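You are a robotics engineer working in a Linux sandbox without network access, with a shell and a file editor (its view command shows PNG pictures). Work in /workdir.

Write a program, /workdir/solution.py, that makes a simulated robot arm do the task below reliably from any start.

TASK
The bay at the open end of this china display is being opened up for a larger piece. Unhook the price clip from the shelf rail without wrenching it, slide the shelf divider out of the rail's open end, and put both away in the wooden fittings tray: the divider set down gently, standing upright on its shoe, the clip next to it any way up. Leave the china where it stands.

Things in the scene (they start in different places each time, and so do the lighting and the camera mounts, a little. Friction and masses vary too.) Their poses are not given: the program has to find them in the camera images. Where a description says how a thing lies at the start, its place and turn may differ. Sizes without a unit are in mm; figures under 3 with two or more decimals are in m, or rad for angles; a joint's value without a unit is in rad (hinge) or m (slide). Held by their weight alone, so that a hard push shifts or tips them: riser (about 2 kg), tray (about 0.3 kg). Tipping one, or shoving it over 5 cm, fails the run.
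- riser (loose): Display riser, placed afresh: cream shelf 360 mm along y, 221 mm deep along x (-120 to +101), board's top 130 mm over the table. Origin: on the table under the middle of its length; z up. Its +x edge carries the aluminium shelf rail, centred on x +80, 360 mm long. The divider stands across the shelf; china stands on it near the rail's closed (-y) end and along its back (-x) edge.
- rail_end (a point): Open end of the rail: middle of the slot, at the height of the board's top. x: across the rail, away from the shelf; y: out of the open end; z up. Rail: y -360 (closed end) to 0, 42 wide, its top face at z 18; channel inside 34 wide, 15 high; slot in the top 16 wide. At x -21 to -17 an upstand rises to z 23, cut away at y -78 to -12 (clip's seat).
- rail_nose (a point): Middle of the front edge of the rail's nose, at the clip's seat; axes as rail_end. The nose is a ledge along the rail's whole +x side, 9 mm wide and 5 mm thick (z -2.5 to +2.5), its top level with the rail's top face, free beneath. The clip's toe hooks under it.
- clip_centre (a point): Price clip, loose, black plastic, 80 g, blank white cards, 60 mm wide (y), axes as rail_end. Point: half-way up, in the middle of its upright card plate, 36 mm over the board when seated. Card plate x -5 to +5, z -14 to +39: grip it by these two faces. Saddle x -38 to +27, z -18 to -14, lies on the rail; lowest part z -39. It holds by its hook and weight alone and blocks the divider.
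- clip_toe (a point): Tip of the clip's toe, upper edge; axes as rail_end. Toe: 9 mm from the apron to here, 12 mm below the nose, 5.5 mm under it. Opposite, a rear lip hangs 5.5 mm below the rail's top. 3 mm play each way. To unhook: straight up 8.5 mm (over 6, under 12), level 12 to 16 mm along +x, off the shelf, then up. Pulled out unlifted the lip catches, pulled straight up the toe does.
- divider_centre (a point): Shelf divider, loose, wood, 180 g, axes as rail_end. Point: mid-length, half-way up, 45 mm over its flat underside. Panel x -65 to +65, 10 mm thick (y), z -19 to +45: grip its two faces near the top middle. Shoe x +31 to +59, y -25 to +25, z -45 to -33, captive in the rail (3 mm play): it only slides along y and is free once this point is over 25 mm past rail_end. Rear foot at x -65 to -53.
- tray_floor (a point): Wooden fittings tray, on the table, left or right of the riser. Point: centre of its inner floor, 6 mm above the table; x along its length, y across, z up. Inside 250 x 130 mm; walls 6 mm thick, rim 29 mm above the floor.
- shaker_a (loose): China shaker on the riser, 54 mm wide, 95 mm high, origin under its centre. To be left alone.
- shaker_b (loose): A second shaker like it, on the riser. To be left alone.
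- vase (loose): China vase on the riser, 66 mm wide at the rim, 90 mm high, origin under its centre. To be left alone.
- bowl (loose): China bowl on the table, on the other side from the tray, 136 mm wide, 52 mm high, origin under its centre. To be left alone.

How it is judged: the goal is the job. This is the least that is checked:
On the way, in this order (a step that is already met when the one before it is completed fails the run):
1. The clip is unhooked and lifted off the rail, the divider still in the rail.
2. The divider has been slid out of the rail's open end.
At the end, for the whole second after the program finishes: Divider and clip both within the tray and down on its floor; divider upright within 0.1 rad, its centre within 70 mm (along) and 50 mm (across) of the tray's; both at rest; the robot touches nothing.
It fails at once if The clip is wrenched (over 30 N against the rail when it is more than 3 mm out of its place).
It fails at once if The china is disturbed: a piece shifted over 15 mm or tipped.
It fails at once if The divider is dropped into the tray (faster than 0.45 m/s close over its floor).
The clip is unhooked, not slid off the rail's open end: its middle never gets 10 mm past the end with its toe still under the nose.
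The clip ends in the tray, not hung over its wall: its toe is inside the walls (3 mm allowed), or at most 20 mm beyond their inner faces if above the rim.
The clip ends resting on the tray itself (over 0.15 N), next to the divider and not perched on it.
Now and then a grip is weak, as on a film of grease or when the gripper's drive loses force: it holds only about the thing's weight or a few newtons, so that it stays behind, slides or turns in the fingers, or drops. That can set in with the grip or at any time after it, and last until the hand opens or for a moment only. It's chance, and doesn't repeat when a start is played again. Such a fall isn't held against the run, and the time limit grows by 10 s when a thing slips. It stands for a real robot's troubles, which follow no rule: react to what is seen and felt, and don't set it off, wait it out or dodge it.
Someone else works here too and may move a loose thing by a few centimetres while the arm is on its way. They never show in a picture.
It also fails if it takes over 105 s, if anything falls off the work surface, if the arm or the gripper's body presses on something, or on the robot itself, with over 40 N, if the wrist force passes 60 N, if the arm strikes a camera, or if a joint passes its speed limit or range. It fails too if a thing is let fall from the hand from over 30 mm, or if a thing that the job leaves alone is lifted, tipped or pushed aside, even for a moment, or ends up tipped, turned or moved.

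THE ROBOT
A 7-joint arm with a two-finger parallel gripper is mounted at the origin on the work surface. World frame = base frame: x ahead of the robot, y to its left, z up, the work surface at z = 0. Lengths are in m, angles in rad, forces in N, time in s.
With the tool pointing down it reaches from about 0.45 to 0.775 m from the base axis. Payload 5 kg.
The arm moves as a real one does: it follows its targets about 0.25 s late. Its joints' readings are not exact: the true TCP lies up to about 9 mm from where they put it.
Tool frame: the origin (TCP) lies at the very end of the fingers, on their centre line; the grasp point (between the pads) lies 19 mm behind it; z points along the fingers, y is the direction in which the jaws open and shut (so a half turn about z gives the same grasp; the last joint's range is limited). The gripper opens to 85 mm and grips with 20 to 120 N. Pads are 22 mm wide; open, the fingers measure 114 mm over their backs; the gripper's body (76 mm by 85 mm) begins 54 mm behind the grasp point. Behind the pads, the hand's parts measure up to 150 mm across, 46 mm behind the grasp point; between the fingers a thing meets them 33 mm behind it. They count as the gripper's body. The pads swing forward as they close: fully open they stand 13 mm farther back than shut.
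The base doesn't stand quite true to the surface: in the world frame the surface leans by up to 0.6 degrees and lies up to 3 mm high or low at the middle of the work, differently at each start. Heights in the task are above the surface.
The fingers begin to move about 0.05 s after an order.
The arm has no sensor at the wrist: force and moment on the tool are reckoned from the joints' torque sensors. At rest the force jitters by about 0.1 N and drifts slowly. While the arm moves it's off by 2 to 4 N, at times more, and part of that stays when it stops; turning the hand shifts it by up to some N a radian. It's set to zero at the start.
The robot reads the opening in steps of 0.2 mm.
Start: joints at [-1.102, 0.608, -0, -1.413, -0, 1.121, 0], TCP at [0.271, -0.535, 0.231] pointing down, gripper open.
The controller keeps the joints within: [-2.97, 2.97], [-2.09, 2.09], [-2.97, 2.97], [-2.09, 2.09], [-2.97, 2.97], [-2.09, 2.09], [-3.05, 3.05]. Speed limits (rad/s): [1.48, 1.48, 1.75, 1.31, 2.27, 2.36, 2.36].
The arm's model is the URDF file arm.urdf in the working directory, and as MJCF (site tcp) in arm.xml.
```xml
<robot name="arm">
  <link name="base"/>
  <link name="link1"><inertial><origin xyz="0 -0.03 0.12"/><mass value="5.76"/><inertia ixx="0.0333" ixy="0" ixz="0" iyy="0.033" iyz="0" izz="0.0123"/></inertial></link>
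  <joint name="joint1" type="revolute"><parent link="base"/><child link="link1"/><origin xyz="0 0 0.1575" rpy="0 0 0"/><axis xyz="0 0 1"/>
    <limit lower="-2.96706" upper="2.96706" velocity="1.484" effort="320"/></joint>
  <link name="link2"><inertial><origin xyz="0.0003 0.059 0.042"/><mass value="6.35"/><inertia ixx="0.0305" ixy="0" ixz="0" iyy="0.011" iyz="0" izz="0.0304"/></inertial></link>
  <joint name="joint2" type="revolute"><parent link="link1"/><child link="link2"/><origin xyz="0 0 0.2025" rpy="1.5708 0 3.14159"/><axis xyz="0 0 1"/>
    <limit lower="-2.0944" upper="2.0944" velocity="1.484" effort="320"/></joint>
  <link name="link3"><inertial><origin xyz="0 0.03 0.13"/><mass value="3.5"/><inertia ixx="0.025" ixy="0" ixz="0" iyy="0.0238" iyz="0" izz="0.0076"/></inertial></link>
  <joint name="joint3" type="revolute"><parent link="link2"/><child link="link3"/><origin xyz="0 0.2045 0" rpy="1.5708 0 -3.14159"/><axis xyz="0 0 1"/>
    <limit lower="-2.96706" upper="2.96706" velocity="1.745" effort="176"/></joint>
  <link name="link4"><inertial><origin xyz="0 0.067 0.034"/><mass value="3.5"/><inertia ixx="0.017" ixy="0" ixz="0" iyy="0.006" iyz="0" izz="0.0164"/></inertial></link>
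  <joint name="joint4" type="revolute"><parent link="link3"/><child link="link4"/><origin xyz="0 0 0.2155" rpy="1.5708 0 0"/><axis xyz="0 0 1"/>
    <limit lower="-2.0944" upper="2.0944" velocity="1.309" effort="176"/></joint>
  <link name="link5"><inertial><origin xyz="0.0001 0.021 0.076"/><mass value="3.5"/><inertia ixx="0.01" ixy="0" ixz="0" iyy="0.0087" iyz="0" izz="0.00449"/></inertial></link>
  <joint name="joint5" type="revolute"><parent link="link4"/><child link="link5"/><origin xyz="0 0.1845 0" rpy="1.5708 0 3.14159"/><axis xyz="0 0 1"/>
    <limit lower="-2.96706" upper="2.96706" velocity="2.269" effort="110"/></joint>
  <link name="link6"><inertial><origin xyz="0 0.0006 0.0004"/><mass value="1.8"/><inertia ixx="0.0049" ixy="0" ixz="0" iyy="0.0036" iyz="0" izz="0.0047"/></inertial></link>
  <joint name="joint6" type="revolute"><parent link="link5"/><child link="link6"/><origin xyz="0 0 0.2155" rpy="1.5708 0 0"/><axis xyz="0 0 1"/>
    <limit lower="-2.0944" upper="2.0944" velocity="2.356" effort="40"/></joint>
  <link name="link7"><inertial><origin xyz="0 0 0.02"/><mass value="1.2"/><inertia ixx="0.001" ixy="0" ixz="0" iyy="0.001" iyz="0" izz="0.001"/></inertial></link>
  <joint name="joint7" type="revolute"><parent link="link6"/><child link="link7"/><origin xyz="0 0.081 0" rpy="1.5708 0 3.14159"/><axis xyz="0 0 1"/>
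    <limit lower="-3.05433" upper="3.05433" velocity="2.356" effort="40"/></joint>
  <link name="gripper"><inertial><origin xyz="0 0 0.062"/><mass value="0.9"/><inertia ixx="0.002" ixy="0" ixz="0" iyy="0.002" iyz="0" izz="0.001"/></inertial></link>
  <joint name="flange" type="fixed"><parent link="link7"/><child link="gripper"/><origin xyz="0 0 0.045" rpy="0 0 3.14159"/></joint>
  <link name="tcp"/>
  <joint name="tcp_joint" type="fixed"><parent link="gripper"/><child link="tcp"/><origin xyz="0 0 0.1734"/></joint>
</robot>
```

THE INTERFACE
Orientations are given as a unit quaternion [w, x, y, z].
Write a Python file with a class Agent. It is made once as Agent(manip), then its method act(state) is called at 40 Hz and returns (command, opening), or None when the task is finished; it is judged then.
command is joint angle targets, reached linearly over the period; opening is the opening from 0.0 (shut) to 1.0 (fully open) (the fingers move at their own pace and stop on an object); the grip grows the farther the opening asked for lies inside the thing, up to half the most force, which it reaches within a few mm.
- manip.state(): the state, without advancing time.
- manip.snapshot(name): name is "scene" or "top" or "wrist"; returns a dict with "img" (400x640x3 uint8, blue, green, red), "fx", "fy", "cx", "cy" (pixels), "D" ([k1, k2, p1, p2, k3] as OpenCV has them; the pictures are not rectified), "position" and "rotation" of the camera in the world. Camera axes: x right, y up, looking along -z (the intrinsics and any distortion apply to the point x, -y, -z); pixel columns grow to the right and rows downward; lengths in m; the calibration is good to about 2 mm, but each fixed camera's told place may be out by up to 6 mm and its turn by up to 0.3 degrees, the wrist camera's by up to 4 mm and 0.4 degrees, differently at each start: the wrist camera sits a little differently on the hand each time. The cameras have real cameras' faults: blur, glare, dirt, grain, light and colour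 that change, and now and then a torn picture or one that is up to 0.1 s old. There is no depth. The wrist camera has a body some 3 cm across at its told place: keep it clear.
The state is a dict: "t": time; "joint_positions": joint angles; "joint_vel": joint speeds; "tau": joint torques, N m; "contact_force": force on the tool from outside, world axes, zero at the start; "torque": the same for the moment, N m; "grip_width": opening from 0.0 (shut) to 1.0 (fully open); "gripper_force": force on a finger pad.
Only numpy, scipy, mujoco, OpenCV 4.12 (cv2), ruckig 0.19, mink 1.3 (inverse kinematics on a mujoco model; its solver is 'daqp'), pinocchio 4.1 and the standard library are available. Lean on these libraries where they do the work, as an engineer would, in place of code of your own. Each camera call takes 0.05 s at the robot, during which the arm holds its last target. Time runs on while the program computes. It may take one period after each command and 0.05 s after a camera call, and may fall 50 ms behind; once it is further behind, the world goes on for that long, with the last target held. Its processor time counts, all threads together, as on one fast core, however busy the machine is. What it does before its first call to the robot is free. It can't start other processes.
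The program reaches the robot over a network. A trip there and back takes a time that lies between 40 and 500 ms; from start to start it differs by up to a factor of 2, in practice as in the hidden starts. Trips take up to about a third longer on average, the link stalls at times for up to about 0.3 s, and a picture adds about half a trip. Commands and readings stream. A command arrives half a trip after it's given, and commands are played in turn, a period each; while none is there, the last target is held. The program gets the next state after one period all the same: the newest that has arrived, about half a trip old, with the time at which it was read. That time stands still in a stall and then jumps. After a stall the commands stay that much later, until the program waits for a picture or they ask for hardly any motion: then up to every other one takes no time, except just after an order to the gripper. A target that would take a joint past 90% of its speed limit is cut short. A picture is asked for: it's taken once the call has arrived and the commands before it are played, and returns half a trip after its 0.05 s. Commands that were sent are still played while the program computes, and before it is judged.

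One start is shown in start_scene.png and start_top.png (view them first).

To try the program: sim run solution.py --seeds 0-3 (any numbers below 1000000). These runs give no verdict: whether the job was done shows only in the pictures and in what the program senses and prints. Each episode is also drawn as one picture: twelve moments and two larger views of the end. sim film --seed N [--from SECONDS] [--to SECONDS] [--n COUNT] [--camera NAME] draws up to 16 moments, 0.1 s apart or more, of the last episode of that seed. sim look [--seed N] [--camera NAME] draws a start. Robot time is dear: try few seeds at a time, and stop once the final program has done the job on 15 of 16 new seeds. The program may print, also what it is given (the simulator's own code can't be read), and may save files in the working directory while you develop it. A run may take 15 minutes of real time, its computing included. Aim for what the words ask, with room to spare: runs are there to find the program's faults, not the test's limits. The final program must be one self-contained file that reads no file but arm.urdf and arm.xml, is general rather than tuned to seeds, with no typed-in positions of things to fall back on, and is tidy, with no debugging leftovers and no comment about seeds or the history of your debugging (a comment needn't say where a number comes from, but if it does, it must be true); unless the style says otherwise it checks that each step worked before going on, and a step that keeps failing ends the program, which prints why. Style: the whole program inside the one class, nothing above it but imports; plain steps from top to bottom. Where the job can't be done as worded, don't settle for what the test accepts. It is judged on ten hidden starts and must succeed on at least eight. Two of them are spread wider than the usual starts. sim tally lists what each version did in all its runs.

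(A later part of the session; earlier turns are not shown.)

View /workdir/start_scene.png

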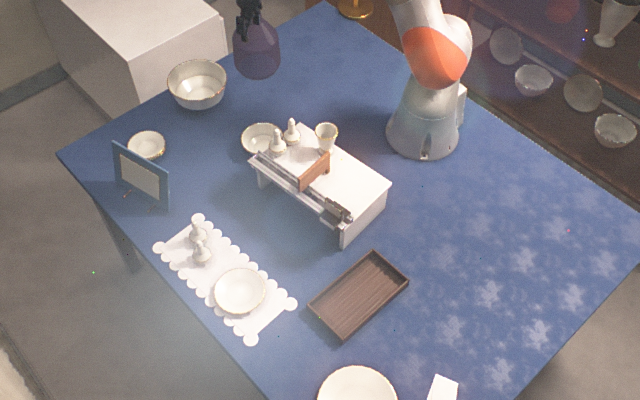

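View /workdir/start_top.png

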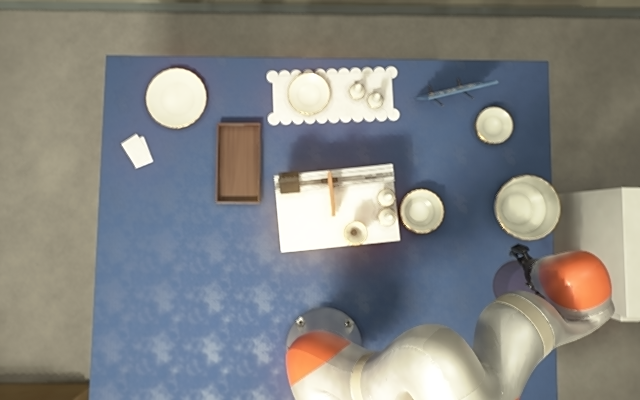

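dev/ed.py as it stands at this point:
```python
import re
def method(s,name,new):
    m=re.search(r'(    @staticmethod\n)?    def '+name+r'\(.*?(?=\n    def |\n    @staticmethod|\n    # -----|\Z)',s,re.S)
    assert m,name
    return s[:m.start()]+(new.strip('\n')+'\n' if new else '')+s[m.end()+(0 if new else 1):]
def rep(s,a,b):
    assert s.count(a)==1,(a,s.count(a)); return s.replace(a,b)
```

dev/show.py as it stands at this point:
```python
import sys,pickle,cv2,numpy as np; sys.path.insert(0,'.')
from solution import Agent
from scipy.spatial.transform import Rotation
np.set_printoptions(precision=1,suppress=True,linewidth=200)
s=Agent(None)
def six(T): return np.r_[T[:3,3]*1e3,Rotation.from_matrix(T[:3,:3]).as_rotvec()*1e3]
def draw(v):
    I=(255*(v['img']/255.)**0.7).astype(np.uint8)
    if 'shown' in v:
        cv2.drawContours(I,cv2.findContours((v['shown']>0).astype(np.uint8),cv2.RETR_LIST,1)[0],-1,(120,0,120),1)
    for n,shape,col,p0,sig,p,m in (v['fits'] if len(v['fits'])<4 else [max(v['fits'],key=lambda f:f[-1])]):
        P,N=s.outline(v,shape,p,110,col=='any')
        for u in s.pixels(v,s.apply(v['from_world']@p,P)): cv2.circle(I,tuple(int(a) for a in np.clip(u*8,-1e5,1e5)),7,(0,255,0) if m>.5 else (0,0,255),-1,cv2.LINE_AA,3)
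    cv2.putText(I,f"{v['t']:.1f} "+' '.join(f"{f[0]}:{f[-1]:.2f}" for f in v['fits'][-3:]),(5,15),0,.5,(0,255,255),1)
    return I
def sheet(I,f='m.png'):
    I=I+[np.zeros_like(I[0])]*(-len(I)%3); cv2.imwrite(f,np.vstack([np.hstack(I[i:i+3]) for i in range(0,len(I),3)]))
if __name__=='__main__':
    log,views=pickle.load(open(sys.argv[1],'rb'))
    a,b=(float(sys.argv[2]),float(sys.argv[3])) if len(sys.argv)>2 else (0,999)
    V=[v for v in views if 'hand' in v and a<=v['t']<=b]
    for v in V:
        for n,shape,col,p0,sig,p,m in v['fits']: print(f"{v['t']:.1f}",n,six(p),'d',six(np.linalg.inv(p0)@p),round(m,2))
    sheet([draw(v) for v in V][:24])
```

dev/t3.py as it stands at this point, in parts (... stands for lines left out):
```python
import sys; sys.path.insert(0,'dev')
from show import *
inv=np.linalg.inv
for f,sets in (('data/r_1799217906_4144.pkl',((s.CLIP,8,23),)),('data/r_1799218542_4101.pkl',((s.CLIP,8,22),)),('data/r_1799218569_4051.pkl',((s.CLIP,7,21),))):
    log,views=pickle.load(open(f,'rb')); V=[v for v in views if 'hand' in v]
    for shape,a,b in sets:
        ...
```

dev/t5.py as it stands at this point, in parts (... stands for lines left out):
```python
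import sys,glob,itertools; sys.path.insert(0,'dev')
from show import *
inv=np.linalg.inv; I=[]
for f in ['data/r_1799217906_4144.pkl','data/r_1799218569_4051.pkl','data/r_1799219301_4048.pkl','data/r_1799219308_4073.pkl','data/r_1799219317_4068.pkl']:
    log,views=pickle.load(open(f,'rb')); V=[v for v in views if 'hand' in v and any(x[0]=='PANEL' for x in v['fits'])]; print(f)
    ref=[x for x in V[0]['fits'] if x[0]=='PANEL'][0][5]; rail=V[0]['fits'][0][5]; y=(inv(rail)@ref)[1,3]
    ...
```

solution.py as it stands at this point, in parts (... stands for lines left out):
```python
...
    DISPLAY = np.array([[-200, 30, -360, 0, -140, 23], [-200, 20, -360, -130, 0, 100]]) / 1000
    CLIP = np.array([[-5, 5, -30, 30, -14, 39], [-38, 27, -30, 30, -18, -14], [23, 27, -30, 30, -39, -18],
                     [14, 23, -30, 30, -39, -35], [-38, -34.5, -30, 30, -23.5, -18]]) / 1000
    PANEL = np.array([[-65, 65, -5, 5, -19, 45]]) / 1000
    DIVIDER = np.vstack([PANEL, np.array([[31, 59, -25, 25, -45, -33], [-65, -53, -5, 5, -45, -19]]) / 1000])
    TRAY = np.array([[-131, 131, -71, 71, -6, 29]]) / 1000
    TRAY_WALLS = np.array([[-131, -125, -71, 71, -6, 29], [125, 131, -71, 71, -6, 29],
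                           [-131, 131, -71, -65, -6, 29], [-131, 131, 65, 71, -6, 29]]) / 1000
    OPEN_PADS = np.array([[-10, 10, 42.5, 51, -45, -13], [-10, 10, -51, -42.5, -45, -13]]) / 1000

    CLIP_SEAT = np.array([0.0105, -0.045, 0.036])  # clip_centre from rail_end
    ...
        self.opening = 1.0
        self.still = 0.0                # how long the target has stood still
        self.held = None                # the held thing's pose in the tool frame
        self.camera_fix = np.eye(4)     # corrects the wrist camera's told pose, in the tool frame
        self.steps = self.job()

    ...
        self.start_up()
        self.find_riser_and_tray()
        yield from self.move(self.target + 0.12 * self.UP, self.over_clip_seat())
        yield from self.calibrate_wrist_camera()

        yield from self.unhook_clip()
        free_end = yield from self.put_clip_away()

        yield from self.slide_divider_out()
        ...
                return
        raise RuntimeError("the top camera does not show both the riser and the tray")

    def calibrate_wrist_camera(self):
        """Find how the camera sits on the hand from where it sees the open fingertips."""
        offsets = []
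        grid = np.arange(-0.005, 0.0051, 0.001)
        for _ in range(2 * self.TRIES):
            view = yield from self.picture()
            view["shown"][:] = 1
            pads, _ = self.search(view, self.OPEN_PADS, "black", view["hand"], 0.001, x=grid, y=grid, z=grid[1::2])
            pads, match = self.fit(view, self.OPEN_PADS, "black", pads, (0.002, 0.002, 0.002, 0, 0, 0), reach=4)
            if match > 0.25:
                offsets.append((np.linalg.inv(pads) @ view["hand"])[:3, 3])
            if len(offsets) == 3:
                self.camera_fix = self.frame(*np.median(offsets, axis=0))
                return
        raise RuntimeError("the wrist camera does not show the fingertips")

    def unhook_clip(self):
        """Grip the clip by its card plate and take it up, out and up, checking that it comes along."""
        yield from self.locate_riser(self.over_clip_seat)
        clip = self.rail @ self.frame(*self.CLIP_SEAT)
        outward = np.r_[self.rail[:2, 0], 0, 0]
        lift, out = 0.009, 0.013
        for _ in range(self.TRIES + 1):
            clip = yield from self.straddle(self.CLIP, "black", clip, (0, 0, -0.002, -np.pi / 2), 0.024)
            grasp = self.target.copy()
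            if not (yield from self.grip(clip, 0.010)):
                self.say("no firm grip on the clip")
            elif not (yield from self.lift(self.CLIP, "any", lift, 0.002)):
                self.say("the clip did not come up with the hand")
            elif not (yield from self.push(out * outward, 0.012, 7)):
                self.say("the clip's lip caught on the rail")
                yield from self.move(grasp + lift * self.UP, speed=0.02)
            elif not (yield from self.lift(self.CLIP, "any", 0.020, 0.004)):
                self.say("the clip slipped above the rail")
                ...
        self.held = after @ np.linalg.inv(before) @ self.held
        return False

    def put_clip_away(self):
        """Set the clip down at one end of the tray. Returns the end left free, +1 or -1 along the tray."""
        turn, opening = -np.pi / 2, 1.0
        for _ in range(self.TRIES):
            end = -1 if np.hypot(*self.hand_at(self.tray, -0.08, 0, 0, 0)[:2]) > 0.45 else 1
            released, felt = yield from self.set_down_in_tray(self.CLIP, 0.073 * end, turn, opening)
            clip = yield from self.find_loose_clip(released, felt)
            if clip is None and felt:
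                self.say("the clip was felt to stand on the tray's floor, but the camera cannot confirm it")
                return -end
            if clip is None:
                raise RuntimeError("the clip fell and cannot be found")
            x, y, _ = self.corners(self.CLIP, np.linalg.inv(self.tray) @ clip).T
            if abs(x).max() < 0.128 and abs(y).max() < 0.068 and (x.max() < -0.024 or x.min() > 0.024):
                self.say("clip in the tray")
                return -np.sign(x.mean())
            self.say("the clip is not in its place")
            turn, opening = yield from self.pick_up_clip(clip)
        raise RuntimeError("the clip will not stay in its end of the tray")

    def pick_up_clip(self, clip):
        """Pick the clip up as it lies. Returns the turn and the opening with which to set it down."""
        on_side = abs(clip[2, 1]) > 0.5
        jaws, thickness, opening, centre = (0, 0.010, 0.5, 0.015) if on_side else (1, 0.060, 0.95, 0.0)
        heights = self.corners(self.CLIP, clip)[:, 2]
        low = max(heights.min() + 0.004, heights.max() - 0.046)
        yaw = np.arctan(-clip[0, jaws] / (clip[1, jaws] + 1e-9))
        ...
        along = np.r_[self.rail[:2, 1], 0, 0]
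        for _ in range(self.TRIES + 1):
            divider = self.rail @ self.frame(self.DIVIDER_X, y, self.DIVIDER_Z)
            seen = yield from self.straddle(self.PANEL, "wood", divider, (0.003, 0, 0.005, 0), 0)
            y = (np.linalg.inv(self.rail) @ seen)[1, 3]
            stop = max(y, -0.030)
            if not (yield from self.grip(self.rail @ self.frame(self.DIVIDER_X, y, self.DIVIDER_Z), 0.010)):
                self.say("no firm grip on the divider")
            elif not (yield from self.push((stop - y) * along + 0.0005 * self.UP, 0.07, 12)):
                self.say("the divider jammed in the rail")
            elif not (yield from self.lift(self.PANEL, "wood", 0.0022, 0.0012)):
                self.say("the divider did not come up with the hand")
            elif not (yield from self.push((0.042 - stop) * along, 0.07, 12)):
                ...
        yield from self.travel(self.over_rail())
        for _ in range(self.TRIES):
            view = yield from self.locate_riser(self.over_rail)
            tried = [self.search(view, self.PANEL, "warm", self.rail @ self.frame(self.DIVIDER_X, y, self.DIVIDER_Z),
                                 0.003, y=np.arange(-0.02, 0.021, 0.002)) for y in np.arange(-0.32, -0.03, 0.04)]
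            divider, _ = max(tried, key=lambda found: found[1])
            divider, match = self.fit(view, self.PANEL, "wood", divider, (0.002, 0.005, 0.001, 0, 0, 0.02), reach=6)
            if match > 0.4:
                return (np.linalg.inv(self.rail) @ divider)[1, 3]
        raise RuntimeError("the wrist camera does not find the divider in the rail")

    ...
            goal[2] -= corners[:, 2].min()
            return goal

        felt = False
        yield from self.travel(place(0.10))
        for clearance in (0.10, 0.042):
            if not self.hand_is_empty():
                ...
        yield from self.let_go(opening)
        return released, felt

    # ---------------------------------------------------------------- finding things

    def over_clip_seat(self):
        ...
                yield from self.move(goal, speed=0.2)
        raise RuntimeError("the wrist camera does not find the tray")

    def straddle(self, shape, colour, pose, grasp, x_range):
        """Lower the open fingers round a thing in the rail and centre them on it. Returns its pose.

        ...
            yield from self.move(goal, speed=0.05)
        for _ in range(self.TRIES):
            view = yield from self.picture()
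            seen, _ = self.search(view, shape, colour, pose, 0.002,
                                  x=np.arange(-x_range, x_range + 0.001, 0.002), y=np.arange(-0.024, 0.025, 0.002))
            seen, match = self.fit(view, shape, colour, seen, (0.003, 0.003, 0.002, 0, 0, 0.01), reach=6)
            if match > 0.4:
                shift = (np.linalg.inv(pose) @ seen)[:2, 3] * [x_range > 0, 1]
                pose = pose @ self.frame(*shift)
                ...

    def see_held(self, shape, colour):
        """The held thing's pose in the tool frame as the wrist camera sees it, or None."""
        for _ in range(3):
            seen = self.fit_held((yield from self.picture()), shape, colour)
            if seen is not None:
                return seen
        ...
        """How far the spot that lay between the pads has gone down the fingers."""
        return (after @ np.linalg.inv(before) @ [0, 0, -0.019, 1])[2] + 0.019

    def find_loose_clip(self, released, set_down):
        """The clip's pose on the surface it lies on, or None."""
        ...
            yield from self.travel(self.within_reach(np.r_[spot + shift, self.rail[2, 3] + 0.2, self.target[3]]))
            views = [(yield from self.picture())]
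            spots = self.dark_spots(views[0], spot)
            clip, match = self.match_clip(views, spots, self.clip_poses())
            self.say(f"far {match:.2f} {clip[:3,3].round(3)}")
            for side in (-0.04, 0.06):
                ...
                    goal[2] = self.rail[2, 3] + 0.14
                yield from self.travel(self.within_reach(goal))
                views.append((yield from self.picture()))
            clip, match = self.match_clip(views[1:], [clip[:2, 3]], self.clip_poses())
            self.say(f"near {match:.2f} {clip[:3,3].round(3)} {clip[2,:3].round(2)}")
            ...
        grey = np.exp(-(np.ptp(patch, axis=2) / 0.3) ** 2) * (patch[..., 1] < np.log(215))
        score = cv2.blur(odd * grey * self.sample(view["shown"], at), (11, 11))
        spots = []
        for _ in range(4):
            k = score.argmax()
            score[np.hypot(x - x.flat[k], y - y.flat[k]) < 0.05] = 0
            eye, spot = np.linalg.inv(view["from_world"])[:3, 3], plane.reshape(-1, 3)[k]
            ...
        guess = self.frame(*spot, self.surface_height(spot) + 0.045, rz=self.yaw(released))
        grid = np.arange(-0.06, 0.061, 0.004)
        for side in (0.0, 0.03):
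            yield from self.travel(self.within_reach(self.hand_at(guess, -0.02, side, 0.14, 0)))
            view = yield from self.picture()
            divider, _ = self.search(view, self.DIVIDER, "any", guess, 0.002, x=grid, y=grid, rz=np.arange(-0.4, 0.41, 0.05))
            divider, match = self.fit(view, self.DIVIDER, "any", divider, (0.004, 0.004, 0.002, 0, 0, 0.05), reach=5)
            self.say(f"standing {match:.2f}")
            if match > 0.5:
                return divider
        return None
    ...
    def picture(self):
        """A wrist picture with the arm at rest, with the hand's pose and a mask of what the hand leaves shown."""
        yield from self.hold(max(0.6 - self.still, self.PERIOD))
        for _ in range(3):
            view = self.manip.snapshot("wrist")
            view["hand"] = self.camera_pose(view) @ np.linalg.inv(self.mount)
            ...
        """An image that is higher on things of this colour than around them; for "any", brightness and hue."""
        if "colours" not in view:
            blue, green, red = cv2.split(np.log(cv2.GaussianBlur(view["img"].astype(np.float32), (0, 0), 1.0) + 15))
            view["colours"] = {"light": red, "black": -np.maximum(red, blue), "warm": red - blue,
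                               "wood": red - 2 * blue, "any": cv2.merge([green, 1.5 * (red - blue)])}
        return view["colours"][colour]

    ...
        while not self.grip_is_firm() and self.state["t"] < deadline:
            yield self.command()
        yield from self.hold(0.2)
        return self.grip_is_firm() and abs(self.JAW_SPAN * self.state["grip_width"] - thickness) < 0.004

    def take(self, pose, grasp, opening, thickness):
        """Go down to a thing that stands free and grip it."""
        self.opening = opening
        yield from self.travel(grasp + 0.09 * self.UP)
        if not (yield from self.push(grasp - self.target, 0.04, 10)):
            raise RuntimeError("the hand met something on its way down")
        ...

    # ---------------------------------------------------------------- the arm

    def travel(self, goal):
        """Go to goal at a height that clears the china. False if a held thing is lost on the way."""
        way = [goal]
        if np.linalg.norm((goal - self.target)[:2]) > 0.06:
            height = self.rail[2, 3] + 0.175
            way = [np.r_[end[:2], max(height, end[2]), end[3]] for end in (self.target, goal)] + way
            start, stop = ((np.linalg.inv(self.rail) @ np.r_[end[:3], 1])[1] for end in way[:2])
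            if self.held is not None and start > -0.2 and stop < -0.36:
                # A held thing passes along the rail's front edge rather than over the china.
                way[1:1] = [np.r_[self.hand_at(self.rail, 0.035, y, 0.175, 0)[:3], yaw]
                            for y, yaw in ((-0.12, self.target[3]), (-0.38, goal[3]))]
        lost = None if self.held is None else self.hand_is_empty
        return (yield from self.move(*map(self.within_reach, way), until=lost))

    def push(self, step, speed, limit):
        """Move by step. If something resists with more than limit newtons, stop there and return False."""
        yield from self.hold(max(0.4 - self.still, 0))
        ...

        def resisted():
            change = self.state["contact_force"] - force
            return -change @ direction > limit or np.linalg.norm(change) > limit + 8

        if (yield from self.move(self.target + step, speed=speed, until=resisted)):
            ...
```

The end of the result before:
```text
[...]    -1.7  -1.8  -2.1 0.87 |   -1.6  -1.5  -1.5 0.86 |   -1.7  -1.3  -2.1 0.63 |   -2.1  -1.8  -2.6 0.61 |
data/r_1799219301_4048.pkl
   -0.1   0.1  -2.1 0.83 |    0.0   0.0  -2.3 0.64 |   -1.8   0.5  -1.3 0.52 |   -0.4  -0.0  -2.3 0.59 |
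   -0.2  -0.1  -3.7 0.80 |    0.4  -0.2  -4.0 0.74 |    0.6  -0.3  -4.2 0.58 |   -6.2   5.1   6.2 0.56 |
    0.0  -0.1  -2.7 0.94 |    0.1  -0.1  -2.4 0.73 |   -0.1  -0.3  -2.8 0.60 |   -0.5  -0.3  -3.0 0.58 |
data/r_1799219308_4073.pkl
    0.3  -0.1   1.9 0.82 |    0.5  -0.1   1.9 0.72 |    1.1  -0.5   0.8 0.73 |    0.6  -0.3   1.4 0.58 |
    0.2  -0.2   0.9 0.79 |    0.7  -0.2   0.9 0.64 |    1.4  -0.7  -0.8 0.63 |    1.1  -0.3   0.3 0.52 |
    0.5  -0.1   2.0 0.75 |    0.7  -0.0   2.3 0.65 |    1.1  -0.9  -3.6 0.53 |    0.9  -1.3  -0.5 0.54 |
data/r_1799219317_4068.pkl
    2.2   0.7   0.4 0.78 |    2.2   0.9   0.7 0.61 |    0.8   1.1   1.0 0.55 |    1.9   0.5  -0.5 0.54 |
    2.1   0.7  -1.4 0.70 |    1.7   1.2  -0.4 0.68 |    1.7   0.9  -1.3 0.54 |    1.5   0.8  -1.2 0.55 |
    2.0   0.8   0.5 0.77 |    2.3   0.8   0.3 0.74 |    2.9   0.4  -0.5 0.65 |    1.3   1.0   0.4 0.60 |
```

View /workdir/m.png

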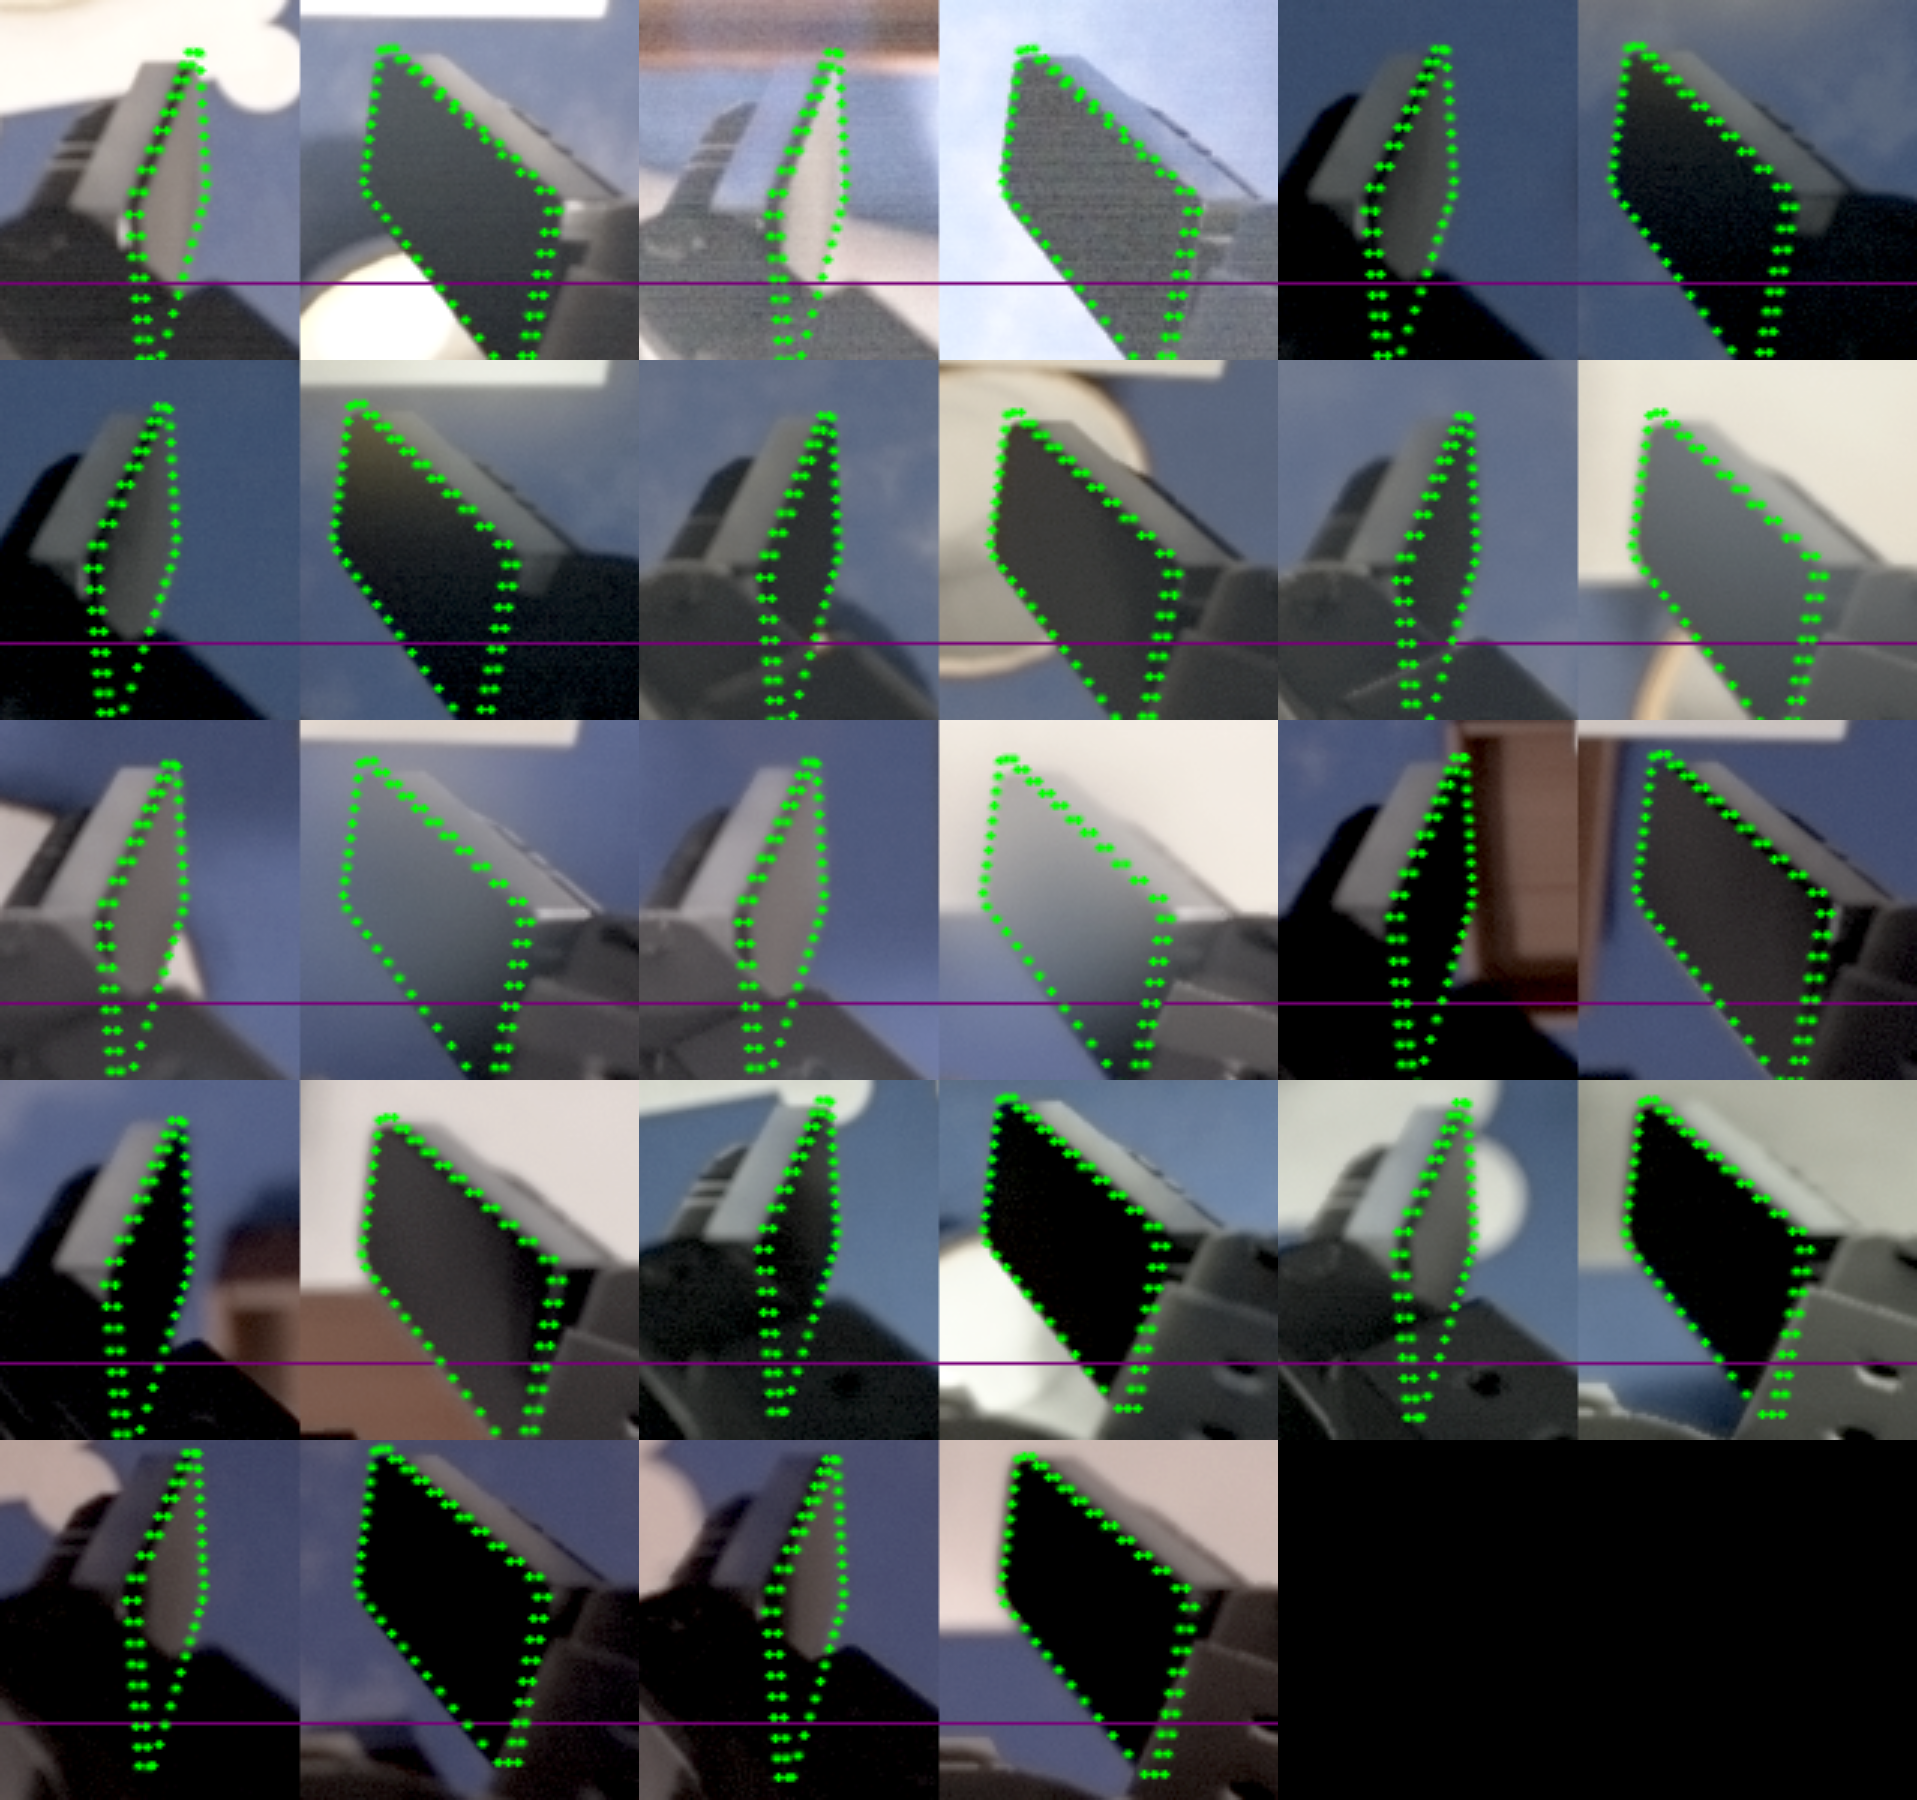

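```bash
cd /workdir; python - <<'E'
import sys; sys.path.insert(0,'dev')
from ed import *
s=open('solution.py').read()
s=rep(s,"PANEL = np.array([[-65, 65, -5, 5, -19, 45]]) / 1000","PANEL = np.array([[-64.5, 64.5, -4.7, 4.7, -19, 43]]) / 1000    # a little small, for its rounded edges")
s=rep(s,"[[-10, 10, 42.5, 51, -45, -13], [-10, 10, -51, -42.5, -45, -13]]","[[-10.5, 10.5, 42.5, 43.5, -50, -13], [-10.5, 10.5, -43.5, -42.5, -50, -13]]")
s=rep(s,"        self.camera_fix = np.eye(4) ","        self.last_in_hand = None        # its pose in the world when it was last felt there\n        self.camera_fix = np.eye(4) ")
s=method(s,'calibrate_wrist_camera','''
    def calibrate_wrist_camera(self):
        """Find how the camera sits on the hand from where it sees the open fingers' black pads."""
        offsets = []
        grid = np.arange(-0.005, 0.0051, 0.0005)
        for _ in range(2 * self.TRIES):
            view = yield from self.picture()
            view["shown"][:335] = 1     # the links hide the pads only below this row
            view["shown"][335:] = 0
            guesses = [self.search(view, self.OPEN_PADS, "black", view["hand"] @ self.frame(z=z), 0.0007, x=grid, y=grid)[0]
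                       for z in grid[2::4]]
            pads, match = self.best_fit(view, self.OPEN_PADS, "black", guesses, (0.001, 0.001, 0.001, 0, 0, 0), 3)
            if match > 0.45:
                offsets.append((np.linalg.inv(pads) @ view["hand"])[:3, 3])
            if len(offsets) == 3:
                self.camera_fix = self.frame(*np.median(offsets, axis=0))
                return
        raise RuntimeError("the wrist camera does not show the fingers' pads")
''')
s=s.replace('self.straddle(self.CLIP, "black", clip','self.straddle(self.CLIP, clip').replace('self.straddle(self.PANEL, "wood", divider','self.straddle(self.PANEL, divider')
s=s.replace('self.lift(self.CLIP, "any", ','self.lift(self.CLIP, ').replace('self.lift(self.PANEL, "wood", ','self.lift(self.PANEL, ')
s=rep(s,"def straddle(self, shape, colour, pose","def straddle(self, shape, pose")
s=rep(s,'self.search(view, shape, colour, pose, 0.002,\n                                  x=np.arange(-x_range, x_range + 0.001, 0.002), y=np.arange(-0.024, 0.025, 0.002))',
 'self.search(view, shape, "any", pose, 0.001,\n                                  x=np.arange(-x_range, x_range + 0.0005, 0.001), y=np.arange(-0.024, 0.0245, 0.001))')
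s=rep(s,'self.fit(view, shape, colour, seen, (0.003, 0.003, 0.002, 0, 0, 0.01), reach=6)\n            if match > 0.4:','self.best_fit(view, shape, "any", [pose, seen], (0.003, 0.003, 0.002, 0, 0, 0.01), 5)\n            if match > 0.5:')
s=rep(s,'''            tried = [self.search(view, self.PANEL, "warm", self.rail @ self.frame(self.DIVIDER_X, y, self.DIVIDER_Z),
                                 0.003, y=np.arange(-0.02, 0.021, 0.002)) for y in np.arange(-0.32, -0.03, 0.04)]
            divider, _ = max(tried, key=lambda found: found[1])
            divider, match = self.fit(view, self.PANEL, "wood", divider, (0.002, 0.005, 0.001, 0, 0, 0.02), reach=6)
            if match > 0.4:''','''            tried = [self.search(view, self.PANEL, "warm", self.rail @ self.frame(self.DIVIDER_X, y, self.DIVIDER_Z),
                                 0.003, y=np.arange(-0.02, 0.021, 0.002)) for y in np.arange(-0.32, -0.03, 0.04)]
            divider, _ = max(tried, key=lambda found: found[1])
            divider, _ = self.search(view, self.PANEL, "any", divider, 0.002, y=np.arange(-0.012, 0.0125, 0.001))
            divider, match = self.fit(view, self.PANEL, "any", divider, (0.002, 0.003, 0.001, 0, 0, 0.02), 4)
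            if match > 0.5:''')
s=rep(s,'''"warm": red - blue,
                               "wood": red - 2 * blue, "any"''','''"warm": red - blue,
                               "any"''')
s=rep(s,"(stop - y) * along + 0.0005 * self.UP, 0.07, 12)","(stop - y) * (along + 0.004 * self.UP) + 0.0007 * self.UP, 0.07, 12)")
s=rep(s,"self.lift(self.PANEL, 0.0022, 0.0012)","self.lift(self.PANEL, 0.002, 0.0011)")
s=method(s,'lift','''
    def lift(self, shape, height, tolerance):
        """Raise the held thing. True if the grip stays firm and the thing is seen to come up with it."""
        before = yield from self.see_held(shape, self.held)
        if before is None:
            return False
        raised = yield from self.push(height * self.UP, 0.02, 14)
        for _ in range(2):
            after = yield from self.see_held(shape, before)
            if after is None:
                return False
            if self.slid(before, after) < tolerance:
                return raised and self.grip_is_firm()
        self.held = after @ np.linalg.inv(before) @ self.held
        return False
''')
s=method(s,'see_held','''
    def see_held(self, shape, expected):
        """The held thing's pose in the tool frame as the wrist camera sees it, or None."""
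        for _ in range(3):
            seen = self.fit_held((yield from self.picture()), shape, expected)
            if seen is not None:
                return seen
        return None
''')
s=method(s,'fit_held','''
    def fit_held(self, view, shape, expected):
        """A held thing can slide down the pads and turn about their middle."""
        pads = view["hand"] @ self.frame(z=-0.019)
        sigma = (0.0005, 0.0003, 0.005, 0, 0.03, 0.003)
        pose, match = self.fit(view, shape, "any", view["hand"] @ expected, sigma, 4, pads)
        slipped, _ = self.search(view, shape, "any", view["hand"] @ expected, 0.0015, pads,
                                 z=np.arange(-0.004, 0.036, 0.002), ry=np.arange(-0.4, 0.41, 0.025))
        slipped, slipped_match = self.fit(view, shape, "any", slipped, sigma, 4, pads)
        if slipped_match > match + 0.05:
            pose, match = slipped, slipped_match
        return np.linalg.inv(view["hand"]) @ pose if match > 0.45 else None
''')
s=method(s,'put_clip_away','''
    def put_clip_away(self):
        """Set the clip down at one end of the tray. Returns the end left free, +1 or -1 along the tray."""
        by_plate = turn, opening = -np.pi / 2, 1.0
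        for _ in range(self.TRIES):
            end = -1 if np.hypot(*self.hand_at(self.tray, -0.08, 0, 0, 0)[:2]) > 0.45 else 1
            released, felt = yield from self.set_down_in_tray(self.CLIP, 0.071 * end, turn, opening)
            clip = yield from self.see_clip_where_left(released)
            if clip is None and felt:
                self.say("the clip was felt to stand on the tray's floor, but the camera cannot confirm it")
                return -end
            if clip is None:
                clip = yield from self.find_fallen_clip(released[:2, 3])
            x, y, _ = self.corners(self.CLIP, np.linalg.inv(self.tray) @ clip).T
            if abs(x).max() < 0.129 and abs(y).max() < 0.069 and (x.max() < -0.024 or x.min() > 0.024):
                self.say("clip in the tray")
                return -np.sign(x.mean())
            self.say("the clip is not in its place")
            if np.linalg.norm((np.linalg.inv(self.rail) @ clip)[:3, 3] - self.CLIP_SEAT) < 0.007:
                yield from self.unhook_clip()
                turn, opening = by_plate
            else:
                turn, opening = yield from self.pick_up_clip(clip)
        raise RuntimeError("the clip will not stay in its end of the tray")
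''')
a=s.index("        felt = False\n        yield from self.travel(place"); b=s.index("    # ---------------------------------------------------------------- finding")
s=s[:a]+'''        as_gripped, felt = self.held, False
        yield from self.travel(place(0.10))
        for clearance in (0.10, 0.042):
            if not self.hand_is_empty():
                yield from self.move(self.within_reach(place(clearance)), speed=0.2)
                view = yield from self.locate_tray(shape, lambda: place(clearance))
                seen = self.fit_held(view, shape, self.held)
                if seen is not None and self.slid(self.held, seen) > 0.006:
                    self.say("it has slid in the fingers")
                    self.held = seen
        if not self.hand_is_empty():
            yield from self.move(place(0.036), speed=0.1)
            felt = not (yield from self.push(place(0.009) - self.target, 0.01 if seen is None else 0.035, 6))
        if not felt and not self.hand_is_empty():
            # With a light grip the thing gives in the fingers when it lands, where the arm would not.
            if self.grip_is_firm():
                self.opening = self.light_grip
            felt = not (yield from self.push(-(0.016 + self.slid(as_gripped, self.held)) * self.UP, 0.005, 3))
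        if self.hand_is_empty():
            self.say("it fell from the hand")
        yield from self.let_go(opening)
        return self.last_in_hand, felt

'''+s[b:]
s=method(s,'find_loose_clip','''
    def see_clip_where_left(self, released):
        """The clip's pose if it is in the tray or on the rail right where it left the hand, or None."""
        spot = released[:2, 3]
        seat = self.rail @ self.frame(*self.CLIP_SEAT)
        if np.linalg.norm(spot - seat[:2, 3]) < 0.08:
            yield from self.travel(self.over_clip_seat())
            view = yield from self.picture()
            perches = [seat @ self.frame(x, z=0.003, ry=0.13) for x in (0.008, 0.012, 0.016)]
            clip, match = self.best_fit(view, self.CLIP, "any", [seat, *perches], (0.003, 0.003, 0.001, 0, 0.03, 0.03), 6)
            return clip if match > 0.65 else None
        if released[2, 3] > self.tray[2, 3] + 0.06:
            return None
        yield from self.travel(np.r_[spot, self.tray[2, 3] + 0.19, self.target[3]])
        for _ in range(2):
            view = yield from self.picture()
            clip, match = self.match_clip([view], [spot], [released @ self.frame(0, 0, 0, *self.CLIP_RESTS[0]), released])
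            if match > 0.5:
                return clip
        return None

    def find_fallen_clip(self, near):
        """Look for the clip from high up, then from close by. Returns its pose on the surface it lies on."""
        attitudes = [self.frame(rz=yaw) @ self.frame(0, 0, 0, *rest)
                     for rest in self.CLIP_RESTS for yaw in np.arange(0, 2 * np.pi, np.pi / 9)]
        ahead = self.tool(self.target)[:2, 0]
        for shift in (-0.04, -0.17, 0.10):
            yield from self.travel(np.r_[near + shift * ahead, self.rail[2, 3] + 0.19, self.target[3]])
            far = yield from self.picture()
            self.hide(far, self.RISER[1:], self.rail)
            clip, match = self.match_clip([far], self.dark_spots(far, near), attitudes)
            if match > 0.5:
                goal = np.r_[clip[:2, 3] + [0.03, 0.01], clip[2, 3] + 0.14, self.target[3]]
                if not self.has_room(goal - 0.03 * self.UP, 1.0):
                    goal[2] = self.rail[2, 3] + 0.14
                yield from self.travel(goal)
                close = yield from self.picture()
                clip, match = self.match_clip([close, far], [clip[:2, 3]], attitudes)
                if match > 0.55:
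                    return clip
        raise RuntimeError("the clip fell and cannot be found")
''')
s=method(s,'clip_poses','')
s=rep(s,"        for _ in range(4):\n            k = score","        for _ in range(3):\n            k = score")
s=rep(s,'''            self.say(f"standing {match:.2f}")\n''','')
s=rep(s,"self.travel(self.within_reach(self.hand_at(guess, -0.02, side, 0.14, 0)))","self.travel(self.hand_at(guess, -0.02, side, 0.15, 0))")
s=method(s,'travel','''
    def travel(self, goal):
        """Go up, across and down to goal, clear of the china. False if a held thing is lost on the way."""
        start, stop = ((np.linalg.inv(self.rail) @ np.r_[end[:3], 1])[1] for end in (self.target, goal))
        height = max(self.target[2], goal[2])
        if np.linalg.norm((goal - self.target)[:2]) > 0.06:
            height = max(height, self.rail[2, 3] + (0.11 if min(start, stop) > -0.07 else 0.175))
        way = [np.r_[end[:2], height, end[3]] for end in (self.target, goal)] + [goal]
        if self.held is not None and start > -0.2 and stop < -0.36:
            # A held thing passes along the rail's front edge rather than over the china.
            way[1:1] = [np.r_[self.hand_at(self.rail, 0.035, y, 0, 0)[:2], height, yaw]
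                        for y, yaw in ((-0.12, self.target[3]), (-0.38, goal[3]))]
        lost = None if self.held is None else self.hand_is_empty
        return (yield from self.move(*map(self.within_reach, way), until=lost))
''')
s=rep(s,'''        return self.grip_is_firm() and abs(self.JAW_SPAN * self.state["grip_width"] - thickness) < 0.004''','''        width = self.JAW_SPAN * self.state["grip_width"]
        # The pads give a little under the full grip; a quarter of that makes a light one.
        self.light_grip = (width + np.clip(0.75 * (thickness - width), 0.0003, 0.001)) / self.JAW_SPAN
        return self.grip_is_firm() and abs(width - thickness) < 0.004''')
s=rep(s,"self.travel(grasp + 0.09 * self.UP)","self.travel(grasp + 0.075 * self.UP)")
s=rep(s,"np.linalg.norm(change) > limit + 8","np.linalg.norm(change) > limit + 12")
open('solution.py','w').write(s)
E
cat >> dev/shim.py <<'E'
    def slid(s,a,b):
        r=Plain.slid(a,b)
        if a is not b: s.notes=getattr(s,'notes','')+f' {r*1e3:.1f}'
        return r
    def say(s,t):
        print(f"{s.state['t']:5.1f} {t}   [{getattr(s,'notes','')}]"); s.notes=''
    def let_go(s,o):
        if s.held is not None:
            sh=s.CLIP if abs(s.held[0,0])<0.5 or s.held[2,3]<0.004 and False else s.DIVIDER
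            s.notes=getattr(s,'notes','')+f" rel z{(s.corners(sh,s.tool(s.target)@s.held)[:,2].min()-s.tray[2,3])*1e3:.1f} g{s.state['gripper_force']:.0f} Fmax{max(l[0]['contact_force'][2] for l in s.log[-40:])-s.log[-60][0]['contact_force'][2]:.0f}"
        yield from super().let_go(o)
E
cat > dev/t6.py <<'E'
import sys,glob; sys.path.insert(0,'dev')
from show import *
inv=np.linalg.inv
for f,pairs in (('data/r_1799218569_4051.pkl',((38.0,39.3),(38.3,39.6),(47.6,48.8))),('data/r_1799219301_4048.pkl',((40.3,41.5),)),('data/r_1799219308_4073.pkl',((40.2,41.4),)),('data/r_1799219317_4068.pkl',((35.5,36.8),(43.8,44.9)))):
    log,views=pickle.load(open(f,'rb')); V=[v for v in views if 'shown' in v]; g=lambda t:min(V,key=lambda v:abs(v['t']-t))
    held=inv(s.tool(np.array([.003,0,.005,0])))
    for a,b in pairs:
        A=s.fit_held(g(a),s.PANEL,held); B=s.fit_held(g(b),s.PANEL,A); print('abs',round(s.slid(held,A)*1e3,1),'diff',round(s.slid(A,B)*1e3,2))
    for v in V[-3:-1]:
        v['shown'][3:-3,3:-3]=1; s.hide(v,s.fingers(.11),v['hand']); print('   tray',[None if (p:=s.fit_held(v,s.DIVIDER,h:=s.frame(z=-d/1e3)@held)) is None else round(s.slid(h,p)*1e3-d,1) for d in (0,10,20)])
for f in sorted(glob.glob('data/r_*')):
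    log,views=pickle.load(open(f,'rb')); V=[v for v in views if 'shown' in v and v['fits'] and v['fits'][0][0]=='CLIP']
    if not V: continue
    v=V[0]; p=v['fits'][0][5]; o=[]
    for d in (0,.003,.015):
        q=p@s.frame(d,-d); seen,_=s.search(v,s.CLIP,'any',q,0.001,x=np.arange(-.024,.0245,.001),y=np.arange(-.024,.0245,.001))
        q,m=s.best_fit(v,s.CLIP,'any',[q,seen],(0.003, 0.003, 0.002, 0, 0, 0.01), 5); o+=[*six(inv(p)@q)[:3],m*100]
    print(np.array(o))
E
python dev/t6.py
```

```text
abs -3.4 diff 2.63
abs -3.3 diff 2.41
abs -1.3 diff -0.33
   tray [np.float64(3.6), np.float64(0.8), np.float64(3.6)]
   tray [np.float64(3.7), np.float64(0.8), np.float64(3.7)]
abs -1.2 diff 0.3
   tray [np.float64(-0.4), np.float64(-0.7), np.float64(-0.9)]
   tray [np.float64(-0.5), np.float64(-0.7), np.float64(-0.5)]
abs -1.1 diff -0.04
   tray [np.float64(-0.4), np.float64(-0.9), np.float64(-0.6)]
   tray [np.float64(0.9), np.float64(0.6), np.float64(0.8)]
abs -4.0 diff -0.84
abs -6.4 diff 0.97
   tray [np.float64(-0.3), np.float64(-0.6), np.float64(-0.3)]
   tray [np.float64(6.3), np.float64(-4.2), np.float64(6.0)]
[-0.3 -0.4 -1.2 72.7 -0.3 -0.4 -1.2 73.8 -0.3 -0.4 -1.2 72.7]
[ 0.1  1.3 -1.9 73.5  0.1  1.3 -1.8 73.5  0.1  1.3 -1.8 73.5]
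[-0.2  1.6 -1.4 71.2 -0.3  1.7 -1.4 70.8 -0.3  1.7 -1.4 70.8]
[-0.1 -0.3 -3.  80.6 -0.  -0.4 -2.7 81.7 -0.1 -0.3 -2.9 76.5]
[-0.3 -0.3 -2.6 70.4 -0.3 -0.3 -2.7 69.6 -0.3 -0.3 -2.7 69.6]
[-0.1 -0.4 -0.7 69.1 -0.1 -0.4 -0.7 69.1 -0.1 -0.4 -0.7 69.1]
[-0.1 -0.3 -3.1 75.  -0.  -0.4 -2.9 78.8 -0.1 -0.3 -3.1 75. ]
[-0.1 -0.5 -2.6 76.2 -0.1 -0.4 -2.4 77.  -0.1 -0.5 -2.6 76.2]
```

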